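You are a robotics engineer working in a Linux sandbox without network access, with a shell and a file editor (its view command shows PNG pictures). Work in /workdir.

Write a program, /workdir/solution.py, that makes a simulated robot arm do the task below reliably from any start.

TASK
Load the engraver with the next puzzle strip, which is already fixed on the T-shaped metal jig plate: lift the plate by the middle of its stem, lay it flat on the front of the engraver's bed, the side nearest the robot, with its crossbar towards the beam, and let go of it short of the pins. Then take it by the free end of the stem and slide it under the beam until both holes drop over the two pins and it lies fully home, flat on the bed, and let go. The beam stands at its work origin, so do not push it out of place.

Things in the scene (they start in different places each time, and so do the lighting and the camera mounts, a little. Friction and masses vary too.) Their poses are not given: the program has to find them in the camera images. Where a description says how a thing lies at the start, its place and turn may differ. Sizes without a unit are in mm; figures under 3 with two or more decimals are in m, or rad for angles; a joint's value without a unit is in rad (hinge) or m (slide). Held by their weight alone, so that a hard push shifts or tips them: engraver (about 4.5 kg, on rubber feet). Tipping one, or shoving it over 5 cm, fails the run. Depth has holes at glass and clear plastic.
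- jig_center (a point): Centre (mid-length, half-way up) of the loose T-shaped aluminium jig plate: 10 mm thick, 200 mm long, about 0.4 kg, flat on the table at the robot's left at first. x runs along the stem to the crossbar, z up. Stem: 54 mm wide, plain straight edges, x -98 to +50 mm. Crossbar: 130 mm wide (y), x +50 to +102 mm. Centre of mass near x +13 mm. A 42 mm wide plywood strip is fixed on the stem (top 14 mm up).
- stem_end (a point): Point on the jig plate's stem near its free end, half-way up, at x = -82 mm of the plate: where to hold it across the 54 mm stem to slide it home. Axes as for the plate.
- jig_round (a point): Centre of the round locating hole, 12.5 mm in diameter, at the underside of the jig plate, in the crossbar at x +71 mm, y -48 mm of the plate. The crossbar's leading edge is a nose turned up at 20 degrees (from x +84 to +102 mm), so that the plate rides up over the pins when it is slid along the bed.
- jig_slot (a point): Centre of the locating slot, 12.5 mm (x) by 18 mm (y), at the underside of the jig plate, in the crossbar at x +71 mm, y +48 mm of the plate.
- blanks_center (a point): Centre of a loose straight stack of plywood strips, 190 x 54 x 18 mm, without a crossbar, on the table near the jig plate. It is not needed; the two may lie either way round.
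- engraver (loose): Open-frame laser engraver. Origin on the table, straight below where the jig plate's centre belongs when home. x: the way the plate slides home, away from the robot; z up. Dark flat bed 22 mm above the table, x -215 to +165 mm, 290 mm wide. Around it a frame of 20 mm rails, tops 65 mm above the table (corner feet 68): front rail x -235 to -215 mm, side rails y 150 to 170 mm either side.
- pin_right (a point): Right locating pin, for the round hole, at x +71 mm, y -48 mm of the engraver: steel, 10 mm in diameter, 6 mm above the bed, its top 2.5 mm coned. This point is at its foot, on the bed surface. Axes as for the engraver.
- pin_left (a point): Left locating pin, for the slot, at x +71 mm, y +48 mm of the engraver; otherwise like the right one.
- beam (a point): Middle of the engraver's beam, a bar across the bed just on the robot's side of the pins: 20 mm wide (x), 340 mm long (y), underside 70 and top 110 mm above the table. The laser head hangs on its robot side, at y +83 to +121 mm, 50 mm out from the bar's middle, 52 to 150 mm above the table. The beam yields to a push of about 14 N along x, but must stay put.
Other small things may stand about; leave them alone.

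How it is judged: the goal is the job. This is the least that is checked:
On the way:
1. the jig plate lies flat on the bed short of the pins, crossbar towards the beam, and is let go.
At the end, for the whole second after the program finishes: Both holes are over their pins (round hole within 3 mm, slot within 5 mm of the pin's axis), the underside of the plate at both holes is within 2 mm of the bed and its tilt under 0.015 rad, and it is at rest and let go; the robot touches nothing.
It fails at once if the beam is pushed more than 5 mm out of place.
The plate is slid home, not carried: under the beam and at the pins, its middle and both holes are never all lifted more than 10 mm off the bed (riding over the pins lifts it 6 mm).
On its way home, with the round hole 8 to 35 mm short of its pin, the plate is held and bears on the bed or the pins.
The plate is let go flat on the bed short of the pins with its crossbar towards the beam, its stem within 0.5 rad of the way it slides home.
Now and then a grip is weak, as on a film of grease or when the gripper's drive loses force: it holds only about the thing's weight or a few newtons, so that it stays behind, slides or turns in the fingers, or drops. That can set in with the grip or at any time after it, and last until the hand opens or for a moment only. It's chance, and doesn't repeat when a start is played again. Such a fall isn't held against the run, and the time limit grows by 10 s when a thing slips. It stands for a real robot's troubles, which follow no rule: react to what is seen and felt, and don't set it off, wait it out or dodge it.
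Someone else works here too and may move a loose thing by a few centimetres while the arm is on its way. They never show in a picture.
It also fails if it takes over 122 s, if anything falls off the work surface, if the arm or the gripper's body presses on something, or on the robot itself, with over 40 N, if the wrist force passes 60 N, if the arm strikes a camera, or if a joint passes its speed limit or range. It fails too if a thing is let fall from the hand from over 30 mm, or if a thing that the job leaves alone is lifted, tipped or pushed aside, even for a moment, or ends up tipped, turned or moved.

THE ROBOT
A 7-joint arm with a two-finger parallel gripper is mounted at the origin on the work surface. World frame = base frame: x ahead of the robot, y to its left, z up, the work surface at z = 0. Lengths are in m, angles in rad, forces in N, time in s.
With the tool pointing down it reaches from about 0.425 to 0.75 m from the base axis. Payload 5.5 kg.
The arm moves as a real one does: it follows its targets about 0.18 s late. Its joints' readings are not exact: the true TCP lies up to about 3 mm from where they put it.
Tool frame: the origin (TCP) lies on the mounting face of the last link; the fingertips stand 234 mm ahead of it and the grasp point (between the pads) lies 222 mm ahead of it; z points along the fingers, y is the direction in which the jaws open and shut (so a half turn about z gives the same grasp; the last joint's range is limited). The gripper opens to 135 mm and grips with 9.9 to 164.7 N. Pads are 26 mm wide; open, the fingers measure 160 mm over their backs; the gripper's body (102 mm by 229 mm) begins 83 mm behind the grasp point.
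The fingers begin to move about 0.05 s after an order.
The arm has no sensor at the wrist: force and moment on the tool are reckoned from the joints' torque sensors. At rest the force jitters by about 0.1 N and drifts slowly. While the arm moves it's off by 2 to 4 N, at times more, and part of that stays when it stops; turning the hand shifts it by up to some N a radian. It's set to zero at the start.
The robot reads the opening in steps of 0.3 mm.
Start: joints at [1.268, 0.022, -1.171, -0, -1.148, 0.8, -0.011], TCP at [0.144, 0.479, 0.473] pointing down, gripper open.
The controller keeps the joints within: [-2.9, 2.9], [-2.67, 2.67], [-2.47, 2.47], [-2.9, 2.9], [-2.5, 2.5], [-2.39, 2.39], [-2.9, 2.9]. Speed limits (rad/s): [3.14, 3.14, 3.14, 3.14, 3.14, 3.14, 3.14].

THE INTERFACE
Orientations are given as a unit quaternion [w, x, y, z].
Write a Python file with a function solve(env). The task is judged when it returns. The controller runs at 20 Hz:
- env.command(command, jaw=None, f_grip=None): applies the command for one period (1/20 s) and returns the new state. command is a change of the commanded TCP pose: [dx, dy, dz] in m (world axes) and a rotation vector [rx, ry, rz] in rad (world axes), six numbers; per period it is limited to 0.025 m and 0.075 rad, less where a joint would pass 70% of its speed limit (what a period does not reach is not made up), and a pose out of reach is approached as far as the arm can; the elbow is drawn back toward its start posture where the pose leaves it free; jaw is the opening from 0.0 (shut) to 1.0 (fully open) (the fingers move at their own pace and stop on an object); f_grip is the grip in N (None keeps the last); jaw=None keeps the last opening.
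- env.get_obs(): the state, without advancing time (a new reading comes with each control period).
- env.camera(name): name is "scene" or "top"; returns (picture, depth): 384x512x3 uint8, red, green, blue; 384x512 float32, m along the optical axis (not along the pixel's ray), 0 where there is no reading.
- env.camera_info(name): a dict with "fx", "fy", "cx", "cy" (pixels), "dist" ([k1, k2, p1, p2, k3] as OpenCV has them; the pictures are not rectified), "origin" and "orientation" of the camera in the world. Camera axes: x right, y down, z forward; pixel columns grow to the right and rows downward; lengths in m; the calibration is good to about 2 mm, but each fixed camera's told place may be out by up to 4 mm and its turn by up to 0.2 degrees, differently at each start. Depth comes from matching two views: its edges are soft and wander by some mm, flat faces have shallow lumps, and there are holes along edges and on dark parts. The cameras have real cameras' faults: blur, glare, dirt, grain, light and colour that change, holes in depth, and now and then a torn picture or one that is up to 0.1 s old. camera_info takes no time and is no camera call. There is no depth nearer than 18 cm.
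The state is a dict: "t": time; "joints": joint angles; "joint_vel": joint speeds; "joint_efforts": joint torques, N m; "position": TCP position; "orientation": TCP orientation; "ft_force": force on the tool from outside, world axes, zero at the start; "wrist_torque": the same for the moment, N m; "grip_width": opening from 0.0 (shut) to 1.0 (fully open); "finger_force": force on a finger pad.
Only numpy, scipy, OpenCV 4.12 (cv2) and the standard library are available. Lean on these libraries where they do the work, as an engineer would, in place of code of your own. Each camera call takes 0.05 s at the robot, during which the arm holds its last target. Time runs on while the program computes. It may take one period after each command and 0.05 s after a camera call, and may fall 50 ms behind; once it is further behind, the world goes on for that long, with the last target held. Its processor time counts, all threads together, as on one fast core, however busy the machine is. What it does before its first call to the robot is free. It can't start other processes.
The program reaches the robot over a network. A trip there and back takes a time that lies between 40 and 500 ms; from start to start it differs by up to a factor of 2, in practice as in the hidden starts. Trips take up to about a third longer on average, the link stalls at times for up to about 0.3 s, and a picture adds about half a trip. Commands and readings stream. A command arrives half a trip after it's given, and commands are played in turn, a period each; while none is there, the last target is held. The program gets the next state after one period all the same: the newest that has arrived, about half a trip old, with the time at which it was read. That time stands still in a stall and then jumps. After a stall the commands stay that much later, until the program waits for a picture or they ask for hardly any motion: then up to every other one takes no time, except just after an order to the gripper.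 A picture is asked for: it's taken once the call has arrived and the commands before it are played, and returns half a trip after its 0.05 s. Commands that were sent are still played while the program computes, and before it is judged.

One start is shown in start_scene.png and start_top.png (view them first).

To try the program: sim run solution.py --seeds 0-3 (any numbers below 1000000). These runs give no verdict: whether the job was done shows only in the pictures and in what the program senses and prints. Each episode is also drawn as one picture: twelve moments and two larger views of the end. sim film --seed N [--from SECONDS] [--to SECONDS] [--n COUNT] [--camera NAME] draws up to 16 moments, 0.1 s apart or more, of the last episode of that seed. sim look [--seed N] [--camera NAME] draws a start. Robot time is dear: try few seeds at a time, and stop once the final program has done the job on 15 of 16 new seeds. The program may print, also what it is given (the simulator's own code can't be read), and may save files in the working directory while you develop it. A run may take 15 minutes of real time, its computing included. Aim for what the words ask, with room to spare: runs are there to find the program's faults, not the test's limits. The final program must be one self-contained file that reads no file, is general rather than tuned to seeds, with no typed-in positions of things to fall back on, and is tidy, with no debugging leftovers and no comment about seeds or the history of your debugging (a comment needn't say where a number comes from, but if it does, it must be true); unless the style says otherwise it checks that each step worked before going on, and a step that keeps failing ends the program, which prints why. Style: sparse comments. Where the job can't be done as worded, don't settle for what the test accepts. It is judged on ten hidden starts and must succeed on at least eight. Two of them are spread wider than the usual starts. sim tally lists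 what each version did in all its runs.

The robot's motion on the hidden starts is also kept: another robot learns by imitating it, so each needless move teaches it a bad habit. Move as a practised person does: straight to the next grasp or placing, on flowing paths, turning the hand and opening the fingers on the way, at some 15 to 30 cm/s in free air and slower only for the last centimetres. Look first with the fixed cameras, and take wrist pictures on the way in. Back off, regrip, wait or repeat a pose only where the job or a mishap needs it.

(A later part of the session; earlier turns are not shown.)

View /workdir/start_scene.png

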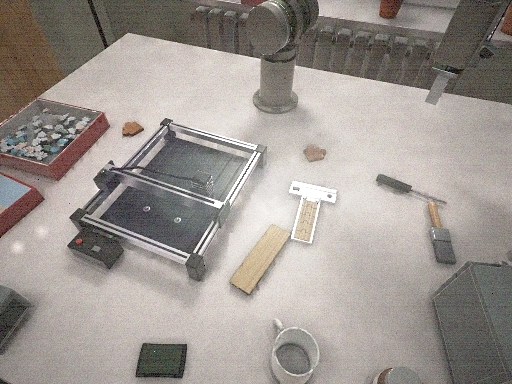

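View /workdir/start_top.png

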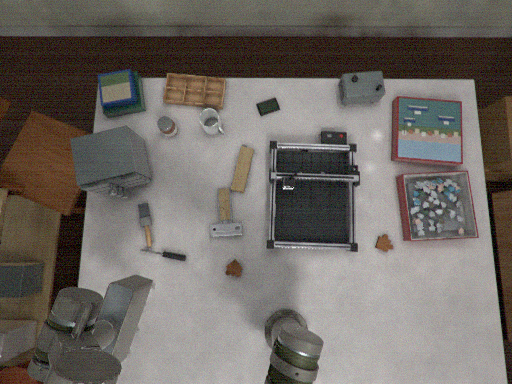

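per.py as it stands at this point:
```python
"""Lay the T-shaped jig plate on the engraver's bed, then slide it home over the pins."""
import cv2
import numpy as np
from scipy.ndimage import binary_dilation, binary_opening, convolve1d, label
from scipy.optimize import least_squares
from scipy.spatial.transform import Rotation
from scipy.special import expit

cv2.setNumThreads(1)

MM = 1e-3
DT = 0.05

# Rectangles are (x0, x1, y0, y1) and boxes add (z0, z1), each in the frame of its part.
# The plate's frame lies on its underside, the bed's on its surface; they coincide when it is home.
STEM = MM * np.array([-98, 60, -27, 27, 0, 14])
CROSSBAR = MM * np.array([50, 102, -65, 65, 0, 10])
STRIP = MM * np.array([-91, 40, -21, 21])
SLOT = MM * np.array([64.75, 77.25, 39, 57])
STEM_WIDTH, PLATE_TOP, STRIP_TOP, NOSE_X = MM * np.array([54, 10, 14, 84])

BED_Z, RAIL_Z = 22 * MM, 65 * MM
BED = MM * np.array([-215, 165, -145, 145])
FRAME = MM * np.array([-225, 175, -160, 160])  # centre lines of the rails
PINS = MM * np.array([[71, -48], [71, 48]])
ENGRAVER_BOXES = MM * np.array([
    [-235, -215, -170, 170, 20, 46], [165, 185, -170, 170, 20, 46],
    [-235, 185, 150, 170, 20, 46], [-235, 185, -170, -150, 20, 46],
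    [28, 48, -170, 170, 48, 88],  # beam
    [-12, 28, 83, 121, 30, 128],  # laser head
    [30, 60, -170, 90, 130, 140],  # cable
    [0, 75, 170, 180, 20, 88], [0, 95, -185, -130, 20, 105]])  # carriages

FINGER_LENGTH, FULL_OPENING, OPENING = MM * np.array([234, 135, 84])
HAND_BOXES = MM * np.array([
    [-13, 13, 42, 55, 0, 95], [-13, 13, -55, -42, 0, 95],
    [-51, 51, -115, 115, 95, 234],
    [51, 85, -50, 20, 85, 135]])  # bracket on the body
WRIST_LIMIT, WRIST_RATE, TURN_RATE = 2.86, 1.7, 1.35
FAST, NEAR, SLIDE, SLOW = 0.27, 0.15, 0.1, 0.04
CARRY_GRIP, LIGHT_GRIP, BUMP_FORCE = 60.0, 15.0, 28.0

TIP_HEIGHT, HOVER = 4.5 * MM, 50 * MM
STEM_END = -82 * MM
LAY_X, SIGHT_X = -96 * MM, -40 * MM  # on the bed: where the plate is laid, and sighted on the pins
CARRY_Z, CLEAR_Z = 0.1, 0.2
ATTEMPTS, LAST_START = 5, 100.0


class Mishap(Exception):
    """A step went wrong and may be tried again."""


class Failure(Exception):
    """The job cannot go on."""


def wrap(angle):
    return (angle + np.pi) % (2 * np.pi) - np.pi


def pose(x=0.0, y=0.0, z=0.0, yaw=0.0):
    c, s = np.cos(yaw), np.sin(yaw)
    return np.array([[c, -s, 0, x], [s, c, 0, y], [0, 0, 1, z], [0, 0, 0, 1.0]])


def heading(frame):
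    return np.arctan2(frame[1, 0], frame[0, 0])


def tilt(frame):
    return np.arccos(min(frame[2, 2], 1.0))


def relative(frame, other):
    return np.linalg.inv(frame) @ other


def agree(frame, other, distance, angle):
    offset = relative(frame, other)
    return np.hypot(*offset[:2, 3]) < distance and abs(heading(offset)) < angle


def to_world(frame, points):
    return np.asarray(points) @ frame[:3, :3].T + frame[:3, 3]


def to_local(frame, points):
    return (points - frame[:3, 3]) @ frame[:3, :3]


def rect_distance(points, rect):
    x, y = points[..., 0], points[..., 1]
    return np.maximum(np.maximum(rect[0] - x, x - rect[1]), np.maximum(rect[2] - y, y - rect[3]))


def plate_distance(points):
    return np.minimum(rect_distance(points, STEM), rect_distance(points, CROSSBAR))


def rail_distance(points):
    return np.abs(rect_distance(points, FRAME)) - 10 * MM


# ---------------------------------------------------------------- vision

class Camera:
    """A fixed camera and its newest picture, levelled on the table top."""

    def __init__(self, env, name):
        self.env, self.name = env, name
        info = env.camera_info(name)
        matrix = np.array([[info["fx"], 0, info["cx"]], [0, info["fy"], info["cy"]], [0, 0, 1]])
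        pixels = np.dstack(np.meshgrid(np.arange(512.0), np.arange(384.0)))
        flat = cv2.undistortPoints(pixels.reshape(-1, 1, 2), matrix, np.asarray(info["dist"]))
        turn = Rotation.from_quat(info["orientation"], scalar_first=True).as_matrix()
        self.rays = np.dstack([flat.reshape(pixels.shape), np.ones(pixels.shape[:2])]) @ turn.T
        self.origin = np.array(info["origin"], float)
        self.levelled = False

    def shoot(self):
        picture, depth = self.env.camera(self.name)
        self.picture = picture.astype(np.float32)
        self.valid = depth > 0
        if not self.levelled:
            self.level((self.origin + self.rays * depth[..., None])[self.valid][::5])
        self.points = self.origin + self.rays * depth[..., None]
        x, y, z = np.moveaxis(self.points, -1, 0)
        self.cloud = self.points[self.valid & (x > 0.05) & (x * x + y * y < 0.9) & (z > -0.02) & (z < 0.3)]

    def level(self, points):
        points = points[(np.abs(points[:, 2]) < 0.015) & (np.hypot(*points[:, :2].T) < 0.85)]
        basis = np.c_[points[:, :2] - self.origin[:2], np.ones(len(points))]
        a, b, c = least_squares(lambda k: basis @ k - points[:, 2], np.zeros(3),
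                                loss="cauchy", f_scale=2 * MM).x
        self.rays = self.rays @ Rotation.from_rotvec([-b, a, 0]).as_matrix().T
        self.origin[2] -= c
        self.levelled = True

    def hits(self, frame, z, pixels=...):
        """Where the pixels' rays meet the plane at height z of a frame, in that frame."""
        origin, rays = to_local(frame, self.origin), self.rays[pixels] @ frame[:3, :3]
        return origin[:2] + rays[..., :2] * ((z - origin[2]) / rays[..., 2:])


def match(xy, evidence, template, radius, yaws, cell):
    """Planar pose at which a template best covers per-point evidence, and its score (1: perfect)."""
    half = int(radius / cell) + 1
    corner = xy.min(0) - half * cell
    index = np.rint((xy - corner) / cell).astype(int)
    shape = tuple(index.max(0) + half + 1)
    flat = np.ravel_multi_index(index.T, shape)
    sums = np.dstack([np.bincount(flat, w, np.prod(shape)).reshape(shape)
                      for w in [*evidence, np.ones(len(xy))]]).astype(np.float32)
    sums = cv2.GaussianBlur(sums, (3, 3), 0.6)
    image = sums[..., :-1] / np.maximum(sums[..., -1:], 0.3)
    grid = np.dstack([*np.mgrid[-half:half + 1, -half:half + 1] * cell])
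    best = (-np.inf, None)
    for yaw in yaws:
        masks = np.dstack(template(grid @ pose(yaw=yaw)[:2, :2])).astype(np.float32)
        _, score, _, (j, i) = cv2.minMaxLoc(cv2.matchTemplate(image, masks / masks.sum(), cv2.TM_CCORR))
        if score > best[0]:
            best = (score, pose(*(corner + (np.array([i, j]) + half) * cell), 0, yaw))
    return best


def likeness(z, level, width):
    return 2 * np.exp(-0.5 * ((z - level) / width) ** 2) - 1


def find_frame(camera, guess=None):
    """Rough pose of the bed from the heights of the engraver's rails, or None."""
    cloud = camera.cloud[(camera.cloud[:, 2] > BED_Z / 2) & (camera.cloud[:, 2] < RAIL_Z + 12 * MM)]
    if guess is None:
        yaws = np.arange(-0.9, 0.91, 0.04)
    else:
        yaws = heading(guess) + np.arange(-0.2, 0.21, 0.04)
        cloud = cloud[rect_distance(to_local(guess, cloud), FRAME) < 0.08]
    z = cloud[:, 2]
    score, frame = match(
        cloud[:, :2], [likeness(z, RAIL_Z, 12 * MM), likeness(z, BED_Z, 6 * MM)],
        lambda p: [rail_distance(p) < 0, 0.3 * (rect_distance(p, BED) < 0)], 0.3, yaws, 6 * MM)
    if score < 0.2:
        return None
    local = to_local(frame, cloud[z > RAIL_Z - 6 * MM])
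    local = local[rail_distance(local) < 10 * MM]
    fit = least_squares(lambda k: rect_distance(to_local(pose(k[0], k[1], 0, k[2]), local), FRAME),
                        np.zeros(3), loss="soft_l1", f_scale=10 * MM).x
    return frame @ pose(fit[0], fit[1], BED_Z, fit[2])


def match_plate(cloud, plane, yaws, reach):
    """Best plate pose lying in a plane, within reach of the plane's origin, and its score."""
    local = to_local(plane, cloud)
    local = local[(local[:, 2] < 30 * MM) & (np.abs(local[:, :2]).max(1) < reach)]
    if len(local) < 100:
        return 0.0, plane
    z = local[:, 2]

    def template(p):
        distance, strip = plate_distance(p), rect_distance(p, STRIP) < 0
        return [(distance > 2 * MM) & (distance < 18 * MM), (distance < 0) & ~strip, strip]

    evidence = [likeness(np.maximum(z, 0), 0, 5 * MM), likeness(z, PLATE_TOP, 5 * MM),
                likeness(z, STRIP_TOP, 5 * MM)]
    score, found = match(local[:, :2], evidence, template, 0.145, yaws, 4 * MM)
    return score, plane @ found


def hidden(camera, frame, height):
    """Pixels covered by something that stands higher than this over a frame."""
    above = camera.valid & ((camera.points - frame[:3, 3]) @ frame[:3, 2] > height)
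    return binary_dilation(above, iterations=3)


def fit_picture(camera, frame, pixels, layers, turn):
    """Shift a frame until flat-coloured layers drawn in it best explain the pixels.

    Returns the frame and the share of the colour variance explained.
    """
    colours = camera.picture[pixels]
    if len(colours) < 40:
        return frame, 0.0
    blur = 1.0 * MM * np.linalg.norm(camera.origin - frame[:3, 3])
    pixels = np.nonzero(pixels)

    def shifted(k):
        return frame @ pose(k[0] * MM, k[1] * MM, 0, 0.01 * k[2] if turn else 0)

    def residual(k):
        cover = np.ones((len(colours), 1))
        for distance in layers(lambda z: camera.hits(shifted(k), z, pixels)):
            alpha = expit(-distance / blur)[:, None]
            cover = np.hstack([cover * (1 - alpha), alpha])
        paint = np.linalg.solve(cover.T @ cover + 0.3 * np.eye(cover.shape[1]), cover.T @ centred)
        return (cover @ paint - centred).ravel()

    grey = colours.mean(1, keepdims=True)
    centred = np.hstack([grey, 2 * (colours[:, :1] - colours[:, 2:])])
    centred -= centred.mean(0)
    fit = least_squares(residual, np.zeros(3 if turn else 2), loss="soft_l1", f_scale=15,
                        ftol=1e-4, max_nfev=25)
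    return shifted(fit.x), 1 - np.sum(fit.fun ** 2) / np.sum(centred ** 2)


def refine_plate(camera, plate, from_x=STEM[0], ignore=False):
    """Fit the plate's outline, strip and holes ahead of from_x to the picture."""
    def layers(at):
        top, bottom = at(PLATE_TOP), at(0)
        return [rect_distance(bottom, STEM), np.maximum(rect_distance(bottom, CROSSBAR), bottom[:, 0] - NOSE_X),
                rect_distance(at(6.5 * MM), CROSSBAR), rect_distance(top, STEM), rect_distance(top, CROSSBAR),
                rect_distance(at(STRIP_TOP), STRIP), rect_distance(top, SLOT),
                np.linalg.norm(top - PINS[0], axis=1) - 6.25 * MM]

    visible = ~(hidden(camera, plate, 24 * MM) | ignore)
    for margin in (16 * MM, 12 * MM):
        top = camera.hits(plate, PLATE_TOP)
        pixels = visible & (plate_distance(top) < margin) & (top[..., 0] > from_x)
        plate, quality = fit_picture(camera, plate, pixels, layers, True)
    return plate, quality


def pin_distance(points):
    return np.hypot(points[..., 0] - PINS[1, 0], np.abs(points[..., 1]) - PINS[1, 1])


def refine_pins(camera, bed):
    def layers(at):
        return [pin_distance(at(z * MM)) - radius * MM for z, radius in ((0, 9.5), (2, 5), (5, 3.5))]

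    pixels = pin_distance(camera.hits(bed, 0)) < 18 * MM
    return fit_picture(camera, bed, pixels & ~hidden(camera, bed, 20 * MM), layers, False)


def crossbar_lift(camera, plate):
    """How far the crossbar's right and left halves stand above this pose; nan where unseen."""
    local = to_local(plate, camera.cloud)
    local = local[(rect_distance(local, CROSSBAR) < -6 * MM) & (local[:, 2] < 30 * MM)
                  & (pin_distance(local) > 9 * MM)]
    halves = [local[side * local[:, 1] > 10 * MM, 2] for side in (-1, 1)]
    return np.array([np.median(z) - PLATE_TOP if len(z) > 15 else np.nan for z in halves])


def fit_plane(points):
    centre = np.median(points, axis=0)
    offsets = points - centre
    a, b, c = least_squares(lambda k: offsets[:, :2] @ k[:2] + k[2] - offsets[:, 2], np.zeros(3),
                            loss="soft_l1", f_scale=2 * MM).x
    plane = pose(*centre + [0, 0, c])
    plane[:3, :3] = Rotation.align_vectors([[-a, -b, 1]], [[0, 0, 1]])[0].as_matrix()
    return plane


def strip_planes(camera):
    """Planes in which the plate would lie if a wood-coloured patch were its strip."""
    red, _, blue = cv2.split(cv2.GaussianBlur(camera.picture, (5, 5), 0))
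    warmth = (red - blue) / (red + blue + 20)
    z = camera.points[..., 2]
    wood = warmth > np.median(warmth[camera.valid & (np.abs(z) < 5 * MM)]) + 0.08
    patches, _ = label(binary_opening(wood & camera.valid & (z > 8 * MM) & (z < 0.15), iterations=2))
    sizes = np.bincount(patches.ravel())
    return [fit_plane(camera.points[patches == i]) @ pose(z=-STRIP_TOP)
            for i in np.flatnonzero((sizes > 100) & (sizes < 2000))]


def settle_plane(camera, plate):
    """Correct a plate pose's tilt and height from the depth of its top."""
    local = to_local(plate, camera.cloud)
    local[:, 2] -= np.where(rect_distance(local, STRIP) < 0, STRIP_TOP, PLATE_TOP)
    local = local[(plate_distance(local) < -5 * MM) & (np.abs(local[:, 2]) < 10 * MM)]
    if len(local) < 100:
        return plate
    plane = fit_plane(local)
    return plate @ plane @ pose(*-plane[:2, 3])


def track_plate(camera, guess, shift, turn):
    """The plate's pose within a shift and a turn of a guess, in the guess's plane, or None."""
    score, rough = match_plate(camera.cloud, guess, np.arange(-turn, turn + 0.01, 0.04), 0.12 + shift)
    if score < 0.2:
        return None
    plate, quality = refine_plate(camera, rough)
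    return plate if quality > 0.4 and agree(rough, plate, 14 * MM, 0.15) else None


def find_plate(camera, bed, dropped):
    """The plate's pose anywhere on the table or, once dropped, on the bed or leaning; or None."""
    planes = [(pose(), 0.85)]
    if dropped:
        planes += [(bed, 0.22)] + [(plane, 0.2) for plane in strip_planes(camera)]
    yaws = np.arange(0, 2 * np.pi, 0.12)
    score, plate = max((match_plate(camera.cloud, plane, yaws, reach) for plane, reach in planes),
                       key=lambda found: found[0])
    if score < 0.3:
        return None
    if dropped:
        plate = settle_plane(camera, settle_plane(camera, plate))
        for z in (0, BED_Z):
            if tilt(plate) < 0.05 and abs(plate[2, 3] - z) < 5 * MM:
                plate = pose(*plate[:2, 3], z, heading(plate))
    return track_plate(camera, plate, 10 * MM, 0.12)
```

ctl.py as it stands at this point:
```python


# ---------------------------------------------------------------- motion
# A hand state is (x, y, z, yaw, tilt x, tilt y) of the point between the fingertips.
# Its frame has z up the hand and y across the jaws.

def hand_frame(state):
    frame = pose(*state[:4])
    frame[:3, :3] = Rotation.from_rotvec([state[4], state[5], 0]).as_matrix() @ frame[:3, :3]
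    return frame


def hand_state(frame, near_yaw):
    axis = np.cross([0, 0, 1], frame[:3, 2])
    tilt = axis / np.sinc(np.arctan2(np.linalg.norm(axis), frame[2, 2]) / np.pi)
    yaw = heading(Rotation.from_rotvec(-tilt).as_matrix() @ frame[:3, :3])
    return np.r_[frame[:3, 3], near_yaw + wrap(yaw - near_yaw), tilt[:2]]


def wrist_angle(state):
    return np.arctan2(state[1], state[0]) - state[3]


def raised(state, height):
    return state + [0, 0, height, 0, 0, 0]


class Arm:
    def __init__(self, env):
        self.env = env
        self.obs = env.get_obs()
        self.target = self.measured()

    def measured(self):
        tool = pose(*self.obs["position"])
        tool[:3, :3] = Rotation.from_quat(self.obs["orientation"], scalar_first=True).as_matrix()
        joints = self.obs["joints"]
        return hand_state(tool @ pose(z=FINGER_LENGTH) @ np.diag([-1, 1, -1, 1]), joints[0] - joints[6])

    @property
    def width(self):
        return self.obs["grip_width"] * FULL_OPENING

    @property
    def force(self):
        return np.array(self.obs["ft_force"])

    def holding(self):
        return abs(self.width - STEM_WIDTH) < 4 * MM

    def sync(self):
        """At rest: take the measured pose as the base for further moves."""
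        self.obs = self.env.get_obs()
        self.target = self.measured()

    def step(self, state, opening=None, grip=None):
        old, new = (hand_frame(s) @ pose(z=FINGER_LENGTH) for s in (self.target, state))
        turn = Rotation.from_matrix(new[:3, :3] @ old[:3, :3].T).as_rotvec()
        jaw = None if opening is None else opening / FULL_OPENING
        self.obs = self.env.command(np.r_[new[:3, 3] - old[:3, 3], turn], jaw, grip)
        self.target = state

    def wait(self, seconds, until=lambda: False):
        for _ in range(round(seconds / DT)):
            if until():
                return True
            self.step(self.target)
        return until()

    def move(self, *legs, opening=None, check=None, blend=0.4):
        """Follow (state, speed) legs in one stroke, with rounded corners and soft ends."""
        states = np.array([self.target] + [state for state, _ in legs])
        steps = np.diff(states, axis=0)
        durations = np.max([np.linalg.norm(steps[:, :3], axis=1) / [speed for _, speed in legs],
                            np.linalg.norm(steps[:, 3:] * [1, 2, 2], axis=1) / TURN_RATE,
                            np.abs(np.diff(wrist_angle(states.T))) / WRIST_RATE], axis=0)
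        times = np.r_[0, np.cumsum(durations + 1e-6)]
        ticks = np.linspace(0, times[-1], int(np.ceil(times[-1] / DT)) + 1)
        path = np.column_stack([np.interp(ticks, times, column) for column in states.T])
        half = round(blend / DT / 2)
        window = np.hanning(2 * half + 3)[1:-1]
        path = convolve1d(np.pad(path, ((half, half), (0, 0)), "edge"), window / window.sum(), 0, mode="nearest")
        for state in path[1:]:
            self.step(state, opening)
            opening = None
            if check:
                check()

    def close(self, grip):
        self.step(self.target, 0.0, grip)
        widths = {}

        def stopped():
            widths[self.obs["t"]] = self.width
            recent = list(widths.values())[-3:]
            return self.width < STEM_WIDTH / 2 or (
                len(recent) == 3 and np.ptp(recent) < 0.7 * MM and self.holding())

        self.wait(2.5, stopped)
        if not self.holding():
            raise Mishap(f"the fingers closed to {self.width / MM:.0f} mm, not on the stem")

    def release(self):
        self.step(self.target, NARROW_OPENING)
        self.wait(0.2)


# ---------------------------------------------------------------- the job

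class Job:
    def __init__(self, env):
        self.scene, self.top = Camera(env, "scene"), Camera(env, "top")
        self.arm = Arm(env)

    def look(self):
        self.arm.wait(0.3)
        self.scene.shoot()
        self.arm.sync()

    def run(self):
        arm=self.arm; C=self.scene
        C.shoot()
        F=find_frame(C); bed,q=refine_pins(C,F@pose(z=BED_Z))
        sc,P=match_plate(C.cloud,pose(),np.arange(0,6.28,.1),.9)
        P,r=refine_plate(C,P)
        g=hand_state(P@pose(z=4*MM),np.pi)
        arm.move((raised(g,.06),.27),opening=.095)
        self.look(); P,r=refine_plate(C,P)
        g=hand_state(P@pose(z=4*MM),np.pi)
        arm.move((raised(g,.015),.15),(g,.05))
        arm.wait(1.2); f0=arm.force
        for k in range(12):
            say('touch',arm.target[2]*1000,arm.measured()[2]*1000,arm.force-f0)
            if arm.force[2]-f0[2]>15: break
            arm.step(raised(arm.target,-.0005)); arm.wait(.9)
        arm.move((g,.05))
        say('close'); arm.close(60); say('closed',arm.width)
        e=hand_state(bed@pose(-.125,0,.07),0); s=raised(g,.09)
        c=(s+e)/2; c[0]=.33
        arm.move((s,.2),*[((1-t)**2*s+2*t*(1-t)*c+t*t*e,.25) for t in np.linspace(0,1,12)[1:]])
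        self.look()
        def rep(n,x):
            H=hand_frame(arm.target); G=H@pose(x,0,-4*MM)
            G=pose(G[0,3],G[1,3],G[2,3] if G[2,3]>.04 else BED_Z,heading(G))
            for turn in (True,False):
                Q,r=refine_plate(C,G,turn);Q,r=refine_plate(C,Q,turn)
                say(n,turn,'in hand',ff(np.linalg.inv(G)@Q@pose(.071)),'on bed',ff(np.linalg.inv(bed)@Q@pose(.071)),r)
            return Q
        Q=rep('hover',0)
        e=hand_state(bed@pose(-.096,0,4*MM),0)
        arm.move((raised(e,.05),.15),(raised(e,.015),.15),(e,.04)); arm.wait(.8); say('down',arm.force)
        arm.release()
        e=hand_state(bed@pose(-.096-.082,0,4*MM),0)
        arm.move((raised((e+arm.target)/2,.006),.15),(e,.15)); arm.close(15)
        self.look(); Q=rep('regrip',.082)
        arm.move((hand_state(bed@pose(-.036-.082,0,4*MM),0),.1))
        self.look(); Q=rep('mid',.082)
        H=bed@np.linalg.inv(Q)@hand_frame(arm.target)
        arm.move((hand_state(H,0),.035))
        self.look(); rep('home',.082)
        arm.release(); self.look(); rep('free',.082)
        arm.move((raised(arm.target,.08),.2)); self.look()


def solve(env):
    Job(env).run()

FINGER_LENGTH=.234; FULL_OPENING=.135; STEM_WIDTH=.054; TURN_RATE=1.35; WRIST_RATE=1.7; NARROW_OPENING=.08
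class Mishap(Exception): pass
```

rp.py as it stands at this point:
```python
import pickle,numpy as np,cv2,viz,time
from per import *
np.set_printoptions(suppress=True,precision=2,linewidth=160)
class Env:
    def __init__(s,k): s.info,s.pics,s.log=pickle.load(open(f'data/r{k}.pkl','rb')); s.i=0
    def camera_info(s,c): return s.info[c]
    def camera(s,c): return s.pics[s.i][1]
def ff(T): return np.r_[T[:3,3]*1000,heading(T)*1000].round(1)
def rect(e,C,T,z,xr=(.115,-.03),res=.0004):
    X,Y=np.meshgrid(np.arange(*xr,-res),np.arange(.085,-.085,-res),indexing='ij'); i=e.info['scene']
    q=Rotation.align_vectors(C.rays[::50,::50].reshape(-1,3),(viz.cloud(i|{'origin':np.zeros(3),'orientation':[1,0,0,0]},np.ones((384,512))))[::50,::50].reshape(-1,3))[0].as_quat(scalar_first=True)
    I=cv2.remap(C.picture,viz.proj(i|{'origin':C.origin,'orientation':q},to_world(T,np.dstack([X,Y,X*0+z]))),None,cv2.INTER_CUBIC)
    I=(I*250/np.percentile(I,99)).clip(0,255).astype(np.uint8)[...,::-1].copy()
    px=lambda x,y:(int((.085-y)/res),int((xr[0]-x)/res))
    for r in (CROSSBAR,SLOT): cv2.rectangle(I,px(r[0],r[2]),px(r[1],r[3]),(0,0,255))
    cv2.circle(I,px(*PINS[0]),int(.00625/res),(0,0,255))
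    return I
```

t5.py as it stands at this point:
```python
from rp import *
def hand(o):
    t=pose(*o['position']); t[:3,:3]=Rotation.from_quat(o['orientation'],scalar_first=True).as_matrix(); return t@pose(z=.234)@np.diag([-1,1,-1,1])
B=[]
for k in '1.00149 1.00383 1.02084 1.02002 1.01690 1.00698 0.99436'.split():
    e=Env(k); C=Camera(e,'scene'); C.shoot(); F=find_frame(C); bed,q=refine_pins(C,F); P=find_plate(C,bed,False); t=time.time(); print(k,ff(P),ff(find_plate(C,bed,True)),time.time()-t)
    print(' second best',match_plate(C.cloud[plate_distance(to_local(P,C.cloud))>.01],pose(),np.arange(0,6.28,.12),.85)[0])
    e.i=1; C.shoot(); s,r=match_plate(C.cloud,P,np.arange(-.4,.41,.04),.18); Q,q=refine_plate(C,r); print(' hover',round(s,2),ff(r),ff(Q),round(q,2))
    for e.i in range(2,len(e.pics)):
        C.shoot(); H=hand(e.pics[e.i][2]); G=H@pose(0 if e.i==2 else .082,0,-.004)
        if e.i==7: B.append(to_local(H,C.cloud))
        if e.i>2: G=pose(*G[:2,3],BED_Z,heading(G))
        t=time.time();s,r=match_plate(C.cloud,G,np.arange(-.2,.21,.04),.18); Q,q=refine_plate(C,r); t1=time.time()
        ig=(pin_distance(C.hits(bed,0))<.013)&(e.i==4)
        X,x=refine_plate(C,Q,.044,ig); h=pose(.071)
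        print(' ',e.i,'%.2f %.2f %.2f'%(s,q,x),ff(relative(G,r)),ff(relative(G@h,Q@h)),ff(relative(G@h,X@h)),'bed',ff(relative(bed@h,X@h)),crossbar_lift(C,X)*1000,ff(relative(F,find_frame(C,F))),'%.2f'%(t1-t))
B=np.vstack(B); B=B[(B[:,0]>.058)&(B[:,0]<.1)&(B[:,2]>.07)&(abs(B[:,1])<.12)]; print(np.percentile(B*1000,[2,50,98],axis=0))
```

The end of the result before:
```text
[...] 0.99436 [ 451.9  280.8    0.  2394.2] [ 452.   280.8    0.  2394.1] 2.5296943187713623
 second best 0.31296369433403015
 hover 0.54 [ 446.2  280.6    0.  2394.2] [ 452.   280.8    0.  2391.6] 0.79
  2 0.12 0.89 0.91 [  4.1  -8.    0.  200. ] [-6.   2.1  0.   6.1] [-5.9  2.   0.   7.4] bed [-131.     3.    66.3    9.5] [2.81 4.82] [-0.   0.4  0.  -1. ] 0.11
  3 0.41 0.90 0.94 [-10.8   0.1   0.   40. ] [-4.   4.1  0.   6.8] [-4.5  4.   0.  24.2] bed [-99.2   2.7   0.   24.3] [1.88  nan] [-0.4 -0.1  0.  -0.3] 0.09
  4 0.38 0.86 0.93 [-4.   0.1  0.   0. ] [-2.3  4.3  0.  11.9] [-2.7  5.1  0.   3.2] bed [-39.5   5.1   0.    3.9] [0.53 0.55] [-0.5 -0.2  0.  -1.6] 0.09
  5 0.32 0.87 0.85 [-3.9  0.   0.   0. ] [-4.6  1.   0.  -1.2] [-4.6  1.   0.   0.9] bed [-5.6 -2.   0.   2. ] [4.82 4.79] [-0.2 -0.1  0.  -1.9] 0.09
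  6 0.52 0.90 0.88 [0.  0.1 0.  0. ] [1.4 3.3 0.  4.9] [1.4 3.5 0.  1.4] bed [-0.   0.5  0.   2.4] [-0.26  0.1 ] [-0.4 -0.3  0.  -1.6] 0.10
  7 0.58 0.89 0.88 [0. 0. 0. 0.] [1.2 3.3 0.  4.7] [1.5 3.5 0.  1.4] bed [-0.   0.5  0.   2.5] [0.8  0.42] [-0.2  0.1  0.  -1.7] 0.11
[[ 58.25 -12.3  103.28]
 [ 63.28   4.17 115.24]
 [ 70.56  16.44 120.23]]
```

```bash
cd /workdir; python3 - <<'E'
s=open('per.py').read()
s=s.replace("[51, 85, -50, 20, 85, 135]","[51, 75, -20, 20, 90, 130]")
s=s.replace('''def likeness(z, level, width):
    return 2 * np.exp(-0.5 * ((z - level) / width) ** 2) - 1
''','''def likeness(z, level, tolerance, penalty=1):
    return np.interp(np.abs(z - level), [tolerance, 2.2 * tolerance], [1, -penalty])
''').replace("likeness(z, RAIL_Z, 12 * MM), likeness(z, BED_Z, 6 * MM)","likeness(z, RAIL_Z, 10 * MM), likeness(z, BED_Z, 5 * MM)")
s=s.replace("def match_plate(cloud,","def match_plate(camera,").replace("local = to_local(plane, cloud)\n    local = local[(local[:, 2] < 30 * MM) & (np.abs(local[:, :2]).max(1) < reach)]\n    if len(local) < 100:\n        return 0.0, plane\n    z = local[:, 2]\n",
"""local, origin = to_local(plane, camera.cloud), to_local(plane, camera.origin)
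    z = local[:, 2]
    xy = (origin + (local - origin) * ((PLATE_TOP - origin[2]) / (z - origin[2]))[:, None])[:, :2]
    near = (z < 24 * MM) & (np.abs(xy[:, 0]) < reach) & (np.abs(xy[:, 1]) < reach)
    if near.sum() < 100:
        return 0.0, plane
    xy, z = xy[near], z[near]
""").replace("match_plate(camera.cloud,","match_plate(camera,").replace("match(local[:, :2], evidence","match(xy, evidence")
s=s.replace('''[likeness(np.maximum(z, 0), 0, 5 * MM), likeness(z, PLATE_TOP, 5 * MM),
                likeness(z, STRIP_TOP, 5 * MM)]''','''[likeness(np.maximum(z, 0), 0, 4 * MM), likeness(z, PLATE_TOP, 4 * MM, 2),
                likeness(z, STRIP_TOP, 4 * MM, 2)]''')
open('per.py','w').write(s)

s=open('ctl.py').read()
s=s[:s.index("# ---------------------------------------------------------------- the job")]
s=s.replace('''class Arm:''','''def wrist_excess(state):
    angle = wrist_angle(state)
    return angle - np.clip(angle, -WRIST_LIMIT, WRIST_LIMIT)


def within_wrist(state):
    return state + [0, 0, 0, wrist_excess(state), 0, 0]


def hand_states(frame, step):
    """The states, a step of yaw apart, that give this grasp."""
    state = hand_state(frame, 0)
    return [state + [0, 0, 0, k * step, 0, 0] for k in range(-2, 3)]


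def box_points(boxes):
    return np.vstack([np.stack(np.meshgrid(*[np.linspace(a, b, 2 + int((b - a) / 0.022))
                                             for a, b in box.reshape(3, 2)]), -1).reshape(-1, 3)
                      for box in boxes])


def clearance(obstacles, state, held=None):
    """Gap between obstacle points and the hand, with the plate if `held` gives its pose in the hand."""
    hand = hand_frame(state)
    obstacles = obstacles[np.hypot(*(obstacles[:, :2] - state[:2]).T) < 0.22]
    parts = [(hand, HAND_BOXES)] + ([] if held is None else [(hand @ held, np.array([STEM, CROSSBAR]))])
    gap = np.inf
    for frame, boxes in parts:
        local = to_local(frame, obstacles)[:, None]
        gap = np.maximum(boxes[:, ::2] - local, local - boxes[:, 1::2]).max(2).min(initial=gap)
    return gap


def route(obstacles, start, goal, aside, held=None):
    """Legs to the goal: straight, else bowed towards `aside`, else over the top."""
    margin = min(25 * MM, *(clearance(obstacles, end, held) - 3 * MM for end in (start, goal)))
    t = np.linspace(0, 1, 21)[1:, None]
    for bow in np.arange(0, 0.16, 0.025):
        path = start + t * (goal - start) + 4 * t * (1 - t) * bow * np.r_[aside, 0, 0, 0]
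        path = [within_wrist(state) for state in path]
        if all(np.hypot(*s[:2]) > 0.28 and clearance(obstacles, s, held) > margin for s in path):
            return [(state, FAST) for state in path]
    return [(state, FAST) for state in (raised(start, max(CLEAR_Z - start[2], 0)),
                                        raised(goal, max(CLEAR_Z - goal[2], 0)), goal)]


class Arm:''')
s=s.replace("opening=None, check=None, blend=0.4):","opening=None, grip=None, loaded=False, blend=0.4):")
s=s.replace('''        path = convolve1d(np.pad(path, ((half, half), (0, 0)), "edge"), window / window.sum(), 0, mode="nearest")
        for state in path[1:]:
            self.step(state, opening)
            opening = None
            if check:
                check()
''','''        path = np.pad(path, ((half, half), (0, 0)), "edge")
        force = self.force
        for state in convolve1d(path, window / window.sum(), 0, mode="nearest")[1:]:
            self.step(state, opening, grip)
            opening = grip = None
            if loaded and self.width < STEM_WIDTH - 4 * MM:
                raise Mishap("the plate slipped out of the fingers")
            if min(np.linalg.norm(self.force - force), np.linalg.norm(self.force)) > BUMP_FORCE:
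                self.give_way()
                raise Mishap("the hand met an obstacle")

    def give_way(self):
        reached = self.measured()
        count = 2 + int(np.abs((reached - self.target) / np.repeat([0.013, 0.04], 3)).max())
        for state in np.linspace(self.target, reached, count)[1:]:
            self.step(state)
''').replace("NARROW_OPENING","OPENING").replace("self.wait(2.5, stopped)","self.wait(2.0, stopped)").replace("        self.wait(0.2)\n","        self.wait(0.15)\n")
s=s.replace('''    @property
    def width''','''    @property
    def frame(self):
        return hand_frame(self.target)

    @property
    def width''')
s+='''# ---------------------------------------------------------------- the job

class Job:
    def __init__(self, env):
        self.scene, self.top = Camera(env, "scene"), Camera(env, "top")
        self.arm = Arm(env)
        self.start = self.arm.target
        self.rails = self.bed = self.clutter = None
        self.pin_sightings = []
        self.held = None  # the plate's pose in the hand while it is carried

    def look(self):
        self.arm.wait(0.25)
        self.scene.shoot()
        self.arm.sync()
        self.locate_engraver()

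    def locate_engraver(self):
        rails = None if self.rails is None else find_frame(self.scene, self.rails)
        if rails is None:
            rails = find_frame(self.scene)
        if rails is None:
            return
        if self.rails is None:
            self.rails = self.bed = rails
        elif not agree(self.rails, rails, 3 * MM, 0.02):
            self.bed = rails @ relative(self.rails, self.bed)
            self.rails, self.pin_sightings = rails, []

    def sight_pins(self):
        bed, quality = refine_pins(self.scene, self.bed)
        if quality > 0.35 and agree(self.rails, bed, 9 * MM, 0.02):
            self.pin_sightings.append(bed[:2, 3])
            self.bed = pose(*np.median(self.pin_sightings, axis=0), BED_Z, heading(bed))

    def survey(self):
        for _ in range(3):
            self.scene.shoot()
            self.locate_engraver()
            if self.bed is None:
                continue
            self.sight_pins()
            plate = find_plate(self.scene, self.bed, dropped=False)
            if plate is None:
                self.top.shoot()
                plate = find_plate(self.top, self.bed, dropped=False)
            if plate is not None:
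                self.note_clutter(plate)
                return plate
        raise Failure("cannot find the " + ("engraver" if self.bed is None else "jig plate"))

    def note_clutter(self, plate):
        z = self.scene.points[..., 2]
        smooth = cv2.morphologyEx(cv2.medianBlur(z.astype(np.float32), 3), cv2.MORPH_GRADIENT, None) < 0.02
        points = self.scene.points[binary_opening(self.scene.valid & smooth & (z > 6 * MM) & (z < CLEAR_Z))]
        points = points[(rect_distance(to_local(self.bed, points), FRAME) > 0.04)
                        & (plate_distance(to_local(plate, points)) > 0.01)]
        self.clutter = np.unique(points[np.hypot(*points[:, :2].T) < 1].round(2), axis=0)

    def obstacles(self):
        return np.vstack([self.clutter, to_world(self.bed, box_points(ENGRAVER_BOXES))])

    def route(self, start, goal):
        return route(self.obstacles(), start, goal, -self.bed[:3, 0], self.held)

    def track(self, guess, shift, turn):
        """Look for the plate near a guess, with a second picture if the first is no good."""
        for _ in range(2):
            self.look()
            plate = track_plate(self.scene, guess, shift, turn)
            if plate is not None:
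                return plate
        raise Mishap("the plate is not where it should be")

    def laying_state(self, held, near_yaw):
        """Hand state that lays the held plate on the bed, and the skew the wrist's range forces on it."""
        def states(y, skew):
            return hand_states(self.bed @ pose(LAY_X, y, 0, skew) @ np.linalg.inv(held), 2 * np.pi)

        square = min(states(0, 0), key=lambda s: 20 * abs(wrist_excess(s)) + abs(s[3] - near_yaw))
        skew = wrist_excess(square)
        state = min(states(-0.07 * abs(skew), skew), key=lambda s: abs(s[3] - square[3]))
        return within_wrist(state), skew

    def lifting_grasp(self, plate):
        """A free grasp nearest the plate's middle from which the wrist can lay it down squarely."""
        obstacles, options = self.obstacles(), []
        for x in MM * np.array([0, -20, 20, -40]):
            for state in hand_states(plate @ pose(x, 0, TIP_HEIGHT), np.pi):
                if abs(wrist_excess(state)) < 0.04:
                    gap = clearance(obstacles, state)
                    _, skew = self.laying_state(relative(hand_frame(state), plate), state[3])
                    cost = (max(6 - gap / MM, 0) + 150 * abs(x) + 20 * abs(skew)
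                            + 0.1 * abs(state[3] - self.arm.target[3]))
                    options.append((cost, gap, within_wrist(state)))
        _, gap, state = min(options, key=lambda option: option[0])
        if gap < -6 * MM or tilt(plate) > 0.7:
            raise Failure("the plate lies where the hand cannot take its stem")
        return state

    def reach_over(self, grasp):
        arm = self.arm
        over = hand_state(hand_frame(grasp) @ pose(z=HOVER), grasp[3])
        start = raised(arm.target, max(CARRY_Z - arm.target[2], 0))
        if rect_distance(to_local(self.bed, over[:3]), FRAME) < 0.08:
            over[2] = max(over[2], CARRY_Z)
        arm.move((start, FAST), *self.route(start, within_wrist(over)), opening=OPENING)

    def descend(self, grasp):
        self.arm.move((hand_state(hand_frame(grasp) @ pose(z=35 * MM), grasp[3]), NEAR),
                      (raised(grasp, 8 * MM), NEAR), (grasp, SLOW))

    def pick(self, plate):
        self.reach_over(self.lifting_grasp(plate))
        plate = self.track(plate, 0.07, 0.4)
        self.sight_pins()
        grasp = self.lifting_grasp(plate)
        if abs(grasp[3] - self.arm.target[3]) > 1:
            self.reach_over(grasp)
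        self.descend(grasp)
        self.arm.close(CARRY_GRIP)
        seen = relative(self.arm.frame, plate)
        self.held = pose(seen[0, 3], 0, -TIP_HEIGHT, np.pi * round(heading(seen) / np.pi))

    def lay(self):
        """Carry the plate over the front of the bed, check it and the bed, and set it down."""
        arm = self.arm
        down, _ = self.laying_state(self.held, arm.target[3])
        over = within_wrist(raised(down, CARRY_Z - down[2]) - 0.025 * np.r_[self.bed[:3, 0], 0, 0, 0])
        lifted = raised(arm.target, max(CARRY_Z - arm.target[2], HOVER) + 0.1 * tilt(arm.frame))
        arm.move((raised(arm.target, 15 * MM), SLIDE), (lifted, FAST), *self.route(lifted, over), loaded=True)

        self.look()
        self.sight_pins()
        plate = track_plate(self.scene, arm.frame @ self.held, 0.03, 0.08)
        level = plate is not None and not np.any(np.abs(crossbar_lift(self.scene, plate)) > 6 * MM)
        if level:
            self.held[:2, 3] = relative(arm.frame, plate)[:2, 3]
        down, _ = self.laying_state(self.held, arm.target[3])
        arm.move((raised(down, 55 * MM), NEAR), (raised(down, 8 * MM), NEAR if level else SLOW), (down, SLOW),
                 grip=None if level else LIGHT_GRIP, loaded=True)
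        arm.wait(0.2)
        arm.release()
        plate, self.held = arm.frame @ self.held, None
        return plate if level else self.track(plate, 0.04, 0.2)

    def ready_to_slide(self, plate):
        on_bed = relative(self.bed, plate)
        x, y, z = to_world(on_bed, [STEM_END, 0, 0])
        return (tilt(plate) < 0.06 and abs(z) < 6 * MM and abs(heading(on_bed)) < 0.42
                and -0.195 < x < -0.06 and abs(y) < 0.075)

    def take_stem_end(self, plate):
        arm = self.arm
        seen = relative(arm.frame, plate @ pose(STEM_END, 0, TIP_HEIGHT))
        astride = abs(seen[2, 3]) < 5 * MM and abs(seen[1, 3]) < 12 * MM
        squaring = wrap(heading(self.bed) - heading(plate))

        def grasp_on(frame):
            home = to_world(self.bed, [STEM_END, 0, 0])
            options = [s for s in hand_states(frame @ pose(STEM_END, 0, TIP_HEIGHT), np.pi)
                       if wrist_excess(s) == 0 and wrist_excess(np.r_[home, s[3] + squaring]) == 0]
            return min(options, key=lambda s: abs(s[3] - arm.target[3]))

        grasp = grasp_on(plate)
        if astride and abs(grasp[3] - arm.target[3]) < 0.3:
            along = grasp - arm.target
            if np.linalg.norm(along[:3]) > 5 * MM:
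                arm.move((raised(arm.target + 0.1 * along, 8 * MM), SLIDE),
                         (raised(grasp - 0.1 * along, 8 * MM), NEAR), (grasp, SLIDE), blend=0.3)
        else:
            self.reach_over(grasp)
            plate = self.track(plate, 0.04, 0.2)
            self.descend(grasp_on(plate))
        arm.close(LIGHT_GRIP)
        return plate

    def pushing_state(self, plate, x, y=0.0):
        """Hand state that brings the held plate to (x, y) on the bed, square to it."""
        state = hand_state(self.bed @ pose(x, y) @ relative(plate, self.arm.frame), self.arm.target[3])
        return np.r_[state[:2], self.arm.target[2], state[3], self.arm.target[4:]]

    def sight_crossbar(self, x):
        """The plate's pose near x on the bed, exact at its holes, and the lift of its crossbar."""
        plate = self.track(self.bed @ pose(x), 0.06, 0.12)
        lift = crossbar_lift(self.scene, plate)
        if relative(self.bed, plate)[0, 3] > SIGHT_X - 8 * MM:
            rise = lift.mean() if lift.mean() > 2 * MM else 0.0
            pins = ((pin_distance(self.scene.hits(self.bed, 0)) < 13 * MM)
                    & (self.scene.hits(plate, PLATE_TOP)[..., 0] > NOSE_X))
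            exact, quality = refine_plate(self.scene, plate @ pose(z=rise), 44 * MM, pins)
            if quality > 0.4 and agree(plate, exact, 12 * MM, 0.06):
                plate = exact @ pose(z=-rise)
        return plate, lift

    def is_home(self, plate, lift):
        holes = to_world(relative(self.bed, plate), np.c_[PINS, [0, 0]])[:, :2]
        return np.abs(holes - PINS).max() < 4 * MM and np.all(lift < 2.2 * MM)

    def slide(self, plate):
        arm = self.arm
        for _ in range(3):
            plate = self.take_stem_end(plate)
            x = relative(self.bed, plate)[0, 3]
            if x < SIGHT_X - 5 * MM:
                x = SIGHT_X
                arm.move((self.pushing_state(plate, x), SLIDE), loaded=True)
            plate, lift = self.sight_crossbar(x)
            # With the fingers too far up the stem, the hand's body would reach the laser head.
            if relative(plate, arm.frame)[0, 3] > STEM_END + 7 * MM:
                print("the fingers slid along the stem")
                arm.release()
                continue
            stops = [(0.7, 0)]
            if agree(self.bed, plate, 8 * MM, 0.1):  # already on top of the pins: feel around for them
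                stops += [(0, 3), (2.5, 0), (0, -3), (-2.5, 0), (0, 0)]
            if not self.is_home(plate, lift):
                speed = SLOW if len(stops) == 1 else SLOW / 4
                arm.move(*[(self.pushing_state(plate, *stop), speed) for stop in MM * np.array(stops)],
                         loaded=True)
                arm.wait(0.25)
            arm.release()
            for _ in range(2):
                plate, lift = self.sight_crossbar(0)
                if self.is_home(plate, lift):
                    return
                if not agree(self.bed, plate, 8 * MM, 0.1):
                    break
            print("the plate has not dropped over the pins")
        raise Mishap("the plate does not go home")

    def recover(self):
        """Let go, stand clear and find the plate again."""
        arm = self.arm
        self.held = None
        arm.release()
        arm.move((raised(arm.target, max(CLEAR_Z - arm.target[2], 0)), FAST))
        self.look()
        plate = find_plate(self.scene, self.bed, dropped=True)
        if plate is None:
            arm.move(*self.route(arm.target, self.start))
            self.top.shoot()
            plate = find_plate(self.top, self.bed, dropped=True)
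        if plate is None:
            raise Failure("cannot find the jig plate again")
        return plate

    def run(self):
        arm = self.arm
        plate = self.survey()
        for attempt in range(1, ATTEMPTS + 1):
            try:
                if attempt > 1 and (self.held is None or not arm.holding()):
                    plate = self.recover()
                if self.held is None and not self.ready_to_slide(plate):
                    self.pick(plate)
                if self.held is not None:
                    plate = self.lay()
                if not self.ready_to_slide(plate):
                    raise Mishap("the plate does not lie properly on the bed")
                self.slide(plate)
                arm.move((raised(arm.target, 0.06) - 0.015 * np.r_[self.bed[:3, 0], 0, 0, 0], NEAR))
                return
            except Mishap as mishap:
                if attempt == ATTEMPTS or arm.obs["t"] > LAST_START:
                    raise Failure(f"{mishap}, after {attempt} attempts") from mishap
                print(f"{mishap}; trying again")


def solve(env):
    try:
        Job(env).run()
        print("the plate is home")
    except Failure as failure:
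        print(f"stopped: {failure}")
'''
open('ctl.py','w').write(s)
E
cat per.py ctl.py > solution.py; rm per.py ctl.py; sed -i 's/from per import/from solution import/' rp.py t2.py
sed -i 's/match_plate(C.cloud,/match_plate(C,/g; s/print(. second best.,match_plate(C.cloud\[plate_distance(to_local(P,C.cloud))>.01\],/C.cloud=C.cloud[plate_distance(to_local(P,C.cloud))>.01];print(" second",match_plate(C,/' t5.py; OMP_NUM_THREADS=1 python3 t5.py | cut -c1-110
cat >> wrap.py <<'E'

def _trace(name,fmt):
    f=getattr(Job,name)
    def g(s,*a):
        r=f(s,*a); say(name,*fmt(s,r)); return r
    setattr(Job,name,g)
_h=pose(.071)
_trace('survey',lambda s,r:(ff(r),ff(s.bed)))
_trace('recover',lambda s,r:(ff(relative(s.bed,r)),tilt(r)))
_trace('pick',lambda s,r:(ff(s.held),'j7',s.arm.obs['joints'][6],s.arm.force))
_trace('lay',lambda s,r:(ff(relative(s.bed,r)),ff(relative(s.arm.frame,r)),'pins',len(s.pin_sightings),np.ptp(s.pin_sightings or [0],axis=0)*1000))
_trace('sight_crossbar',lambda s,r:(ff(relative(s.bed@_h,r[0]@_h)),r[1]*1000,'hand',ff(relative(r[0],s.arm.frame))))
E
cat > go.sh <<'E'
cat solution.py wrap.py $2 > dev.py; sim run dev.py --seeds $1 | grep -v -e drawn -e printed: | sed 's/(forces smoothed.*limit)//'
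E
sh go.sh 0-2; sh go.sh 6
```

```text
1.00149 [  473.8   260.7     0.  -3054. ] [  473.8   260.7     0.  -3054. ] 2.4637434482574463
 second 0.2613535523414612
 hover 0.6 [  473.8   260.7     0.  -3054. ] [  476.7   261.1     0.  -3059.6] 0.64
1.00383 [ 398.2  357.1    0.  2613.9] [ 398.2  357.1    0.  2613.9] 2.2188727855682373
 second 0.26339608430862427
 hover 0.69 [ 394.8  359.1    0.  2613.9] [ 398.3  356.9    0.  2611.5] 0.84
1.02084 [  565.6   384.6     0.  -3047. ] [  565.8   384.6     0.  -3047. ] 2.6546950340270996
 second 0.3413686156272888
 hover 0.71 [  582.7   374.1     0.  -3047. ] [  584.4   375.6     0.  -3040.9] 0.82
1.02002 [ 440.5  426.3    0.  2595.8] [ 440.5  426.3    0.  2595.8] 2.344226121902466
 second 0.2744014859199524
 hover 0.69 [ 429.7  447.     0.  2595.8] [ 429.5  446.9    0.  2588.7] 0.77
  2 0.38 0.82 0.87 [8. 4. 0. 0.] [ 6.1  1.9  0.  10.1] [ 6.3  2.1 -0.   8.8] bed [-118.6    2.    66.     8.4]
  3 0.31 0.86 0.00 [-7.9  2.4  0.   0. ] [8.9 3.2 0.  5.1] [ 9.2  3.2  0.  10.1] bed [-85.9   3.3   0.    9.1]
  4 0.34 0.85 0.92 [12.1  0.9  0.   0. ] [ 8.9  3.6  0.  -0. ] [ 8.6  3.6  0.  -3. ] bed [-31.    1.4   0.   -
  5 0.43 0.89 0.88 [12.4  2.7  0.   0. ] [8.9 3.2 0.  3.5] [9.  3.3 0.  0.3] bed [ 1.4  1.1  0.  -0.8] [-0.31 
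  6 0.53 0.89 0.89 [8.1 3.3 0.  0. ] [ 7.9  1.3  0.  -3.9] [ 8.   1.4  0.  -6.4] bed [ 1.6  0.9  0.  -4.4] [ 0
  7 0.56 0.90 0.89 [8.4 2.3 0.  0. ] [ 7.3  2.2  0.  -0.1] [ 7.6  2.4  0.  -5.3] bed [ 1.5  0.9  0.  -4.2] [-0
1.01690 [ 424.8  289.5    0.  2957.5] [ 424.8  289.5    0.  2957.5] 2.266746759414673
 second 0.2724248170852661
 hover 0.7 [ 424.3  289.6    0.  2957.5] [ 427.5  288.8    0.  2956.2] 0.76
  2 0.34 0.81 0.84 [ 0.  -3.9  0.   0. ] [-3.7 -4.   0.   3.4] [-3.7 -4.4  0.  12.8] bed [-128.8   -3.5   65.9
  3 0.34 0.84 0.75 [ -7.9  -1.7   0.  -80. ] [-0.8 -1.8  0.   2.6] [   9.2  -10.1    0.  -315.4] bed [ -86.5  
  4 0.38 0.83 0.85 [ 0.  -2.7  0.   0. ] [ 0.2 -1.1  0.   0. ] [-0.1 -1.2  0.   4.4] bed [-36.3  -1.    0.    
  5 0.52 0.86 0.85 [ 0.2 -0.   0.   0. ] [ 0.3 -0.6  0.   9.1] [ 0.6 -0.3  0.   9.2] bed [0.5 0.1 0.  4.9] [ 0
  6 0.55 0.88 0.88 [ 0.  -1.6  0.   0. ] [-0.2 -0.7  0.   2.1] [ 0.2 -0.4  0.   0.9] bed [ 0.4 -0.1  0.  -3.5]
  7 0.57 0.90 0.90 [ 0.  -0.3  0.   0. ] [-0.4 -1.7  0.   5.2] [ 0.  -1.4  0.   0.8] bed [ 0.3 -0.2  0.  -3.6]
1.00698 [ 447.4  260.2    0.  2853.4] [ 447.4  260.2    0.  2853.4] 2.4370222091674805
 second 0.29529455304145813
 hover 0.67 [ 447.4  260.2    0.  2853.4] [ 446.8  260.3    0.  2852.6] 0.78
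  2 0.45 0.68 0.52 [12.1  0.   0.   0. ] [ 5.7  0.1  0.  45. ] [ 7.6  1.1  0.  10.9] bed [-117.2    2.4   66.5
  3 0.33 0.78 0.00 [8.1 1.3 0.  0. ] [ 3.5  2.2  0.  32.4] [ 3.5  2.2  0.  32.4] bed [-92.1   0.5   0.   30.9]
  4 0.47 0.81 0.77 [ 8.1 -0.6  0.   0. ] [3.6 0.  0.  9.5] [4.9 0.4 0.  3.7] bed [-31.3   0.6   0.    3.4] [0.
  5 0.54 0.79 0.79 [4.2 0.7 0.  0. ] [-2.  -0.7  0.   4. ] [1.5 0.5 0.  1.1] bed [-0.2  1.3  0.   0.5] [-0.24 
  6 0.57 0.81 0.80 [4.1 1.3 0.  0. ] [-2.1 -1.2  0.   2.4] [1.7 0.4 0.  3.2] bed [-0.   1.2  0.   2.5] [ 0.79 
  7 0.62 0.85 0.82 [ 4.1 -1.3  0.   0. ] [-1.8 -0.8  0.   1.4] [1.3 0.2 0.  1.6] bed [-0.3  1.1  0.   1. ] [0.
0.99436 [ 452.   280.8    0.  2394.2] [ 452.   280.8    0.  2394.2] 2.599318265914917
 second 0.2995336055755615
 hover 0.62 [ 452.   280.8    0.  2394.2] [ 452.1  280.7    0.  2391.4] 0.79
  2 0.21 0.89 0.91 [-4.  4. -0.  0.] [-6.1  2.1  0.   6.5] [-6.   2.1  0.   7.5] bed [-131.     3.    66.3    
  3 0.44 0.90 0.94 [-7.8  1.7  0.  40. ] [-4.   4.1  0.   6.8] [-4.5  4.   0.  24.2] bed [-99.2   2.7   0.   2
  4 0.41 0.86 0.93 [-3.9  0.8  0.   0. ] [-2.3  4.3  0.  11.9] [-2.7  5.1  0.   3.2] bed [-39.5   5.1   0.    
  5 0.31 0.87 0.85 [-3.9 -0.5  0.   0. ] [-4.6  1.   0.  -1.4] [-4.6  1.   0.   0.9] bed [-5.6 -2.   0.   2. ]
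  6 0.58 0.90 0.88 [4.1 3.7 0.  0. ] [1.4 3.3 0.  4.9] [1.4 3.5 0.  1.4] bed [-0.   0.5  0.   2.4] [-0.26  0.1
  7 0.65 0.89 0.88 [4.1 3.  0.  0. ] [1.2 3.3 0.  4.7] [1.5 3.5 0.  1.4] bed [-0.   0.5  0.   2.5] [0.8  0.42]
[[ 58.25 -12.3  103.28]
 [ 63.28   4.17 115.24]
 [ 70.56  16.44 120.23]]
seed 0: ran (22.91 s, 1.87 s of it while the program computed)
  peaks : {'wrist_N': 23.24, 'joint_speed': 0.53}
    1.80 survey [  473.8   260.7     0.  -3054. ] [527.8 -77.4  22.    1.9]
    6.96 pick [-0.   0.  -4.5  0. ] j7 -2.732 [-6.62 -3.9   2.18]
    12.93 lay [-96.   0.   0.  -0.] [ 3.9 -1.  -4.5 -0. ] pins 3 [0.14 0.15]
    17.10 sight_crossbar [-41.1  -3.7   0.  -11.1] [ 0.85 -0.42] hand [-83.1  -1.7   4.3   8.1]
    20.23 sight_crossbar [ 1.2 -0.6  0.  10.8] [0.22 0.51] hand [-81.5   2.9   4.1  -0.2]
    the plate is home
    key 1.00149
seed 1: ran (22.09 s, 1.81 s of it while the program computed)
  peaks : {'wrist_N': 13.91, 'joint_speed': 0.48}
    1.77 survey [ 398.2  357.1    0.  2613.9] [656.6 -26.9  22.  -49.7]
    6.44 pick [ 0.   0.  -4.5  0. ] j7 -1.896 [-0.99  5.18  2.65]
    12.04 lay [-96.   0.   0.  -0.] [ 1.  -4.8 -4.5 -0. ] pins 3 [0.14 0.05]
    16.25 sight_crossbar [-37.4  -4.1   0.    3.1] [-0.08  0.64] hand [-84.4   3.2   4.1  -4.6]
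    19.38 sight_crossbar [ 0.1  0.7  0.  -3. ] [0.74 0.55] hand [-83.4   2.3   4.3  -1.2]
    the plate is home
    key 1.00383
seed 2: ran (21.2 s, 1.7 s of it while the program computed)
  peaks : {'wrist_N': 16.07, 'joint_speed': 0.34}; upsets: ['jig was moved 19 mm at 3.3 s']
    1.44 survey [  565.7   384.7     0.  -3047.1] [ 552.5 -145.2   22.    50.1]
    6.35 pick [    0.      0.     -4.5 -3141.6] j7 0.463 [-0.29 -0.87  2.82]
    12.14 lay [-96.   0.   0.   0.] [   -0.6    -1.8    -4.5 -3141.6] pins 3 [0.22 0.1 ]
    15.78 sight_crossbar [-36.8  -1.    0.   -7.5] [ 0.78 -0.39] hand [  -86.9    -1.4     4.2 -3137.4]
    18.59 sight_crossbar [-2.9 -0.8  0.   4.2] [0.28 0.02] hand [  -80.9     2.2     3.9 -3139.1]
    the plate is home
    key 1.02084
3 run
seed 6: ran (32.76 s, 2.08 s of it while the program computed)
  peaks : {'wrist_N': 32.22, 'joint_speed': 0.35}
    1.63 survey [  442.5   231.2     0.  -2567.1] [ 639.6 -135.3   22.    57.4]
    6.65 pick [    0.      0.     -4.5 -3141.6] j7 -0.1 [-0.78 -1.63  4.19]
    16.36 lay [-63.7  -2.2   0.    1.2] [  -32.      1.4    -4.2 -3140.2] pins 3 [0.12 0.05]
    19.97 sight_crossbar [-54.   -4.    0.    0.9] [-10.47  -8.68] hand [ -70.9    1.3    4.8 3138.1]
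    the fingers slid along the stem
    23.38 sight_crossbar [-54.5  -3.7   0.  -22.1] [1.82 1.35] hand [  -67.7     1.6     4.9 -3119.5]
    the fingers slid along the stem
    26.87 sight_crossbar [-43.   -0.9   0.   10.9] [0.32 1.23] hand [ -75.9    4.5    3.9 3132.8]
    30.03 sight_crossbar [  0.1   1.9   0.  -11.4] [-0.05  0.11] hand [  -75.3     1.2     3.9 -3138.4]
    the plate is home
    key 1.00297
1 run
```

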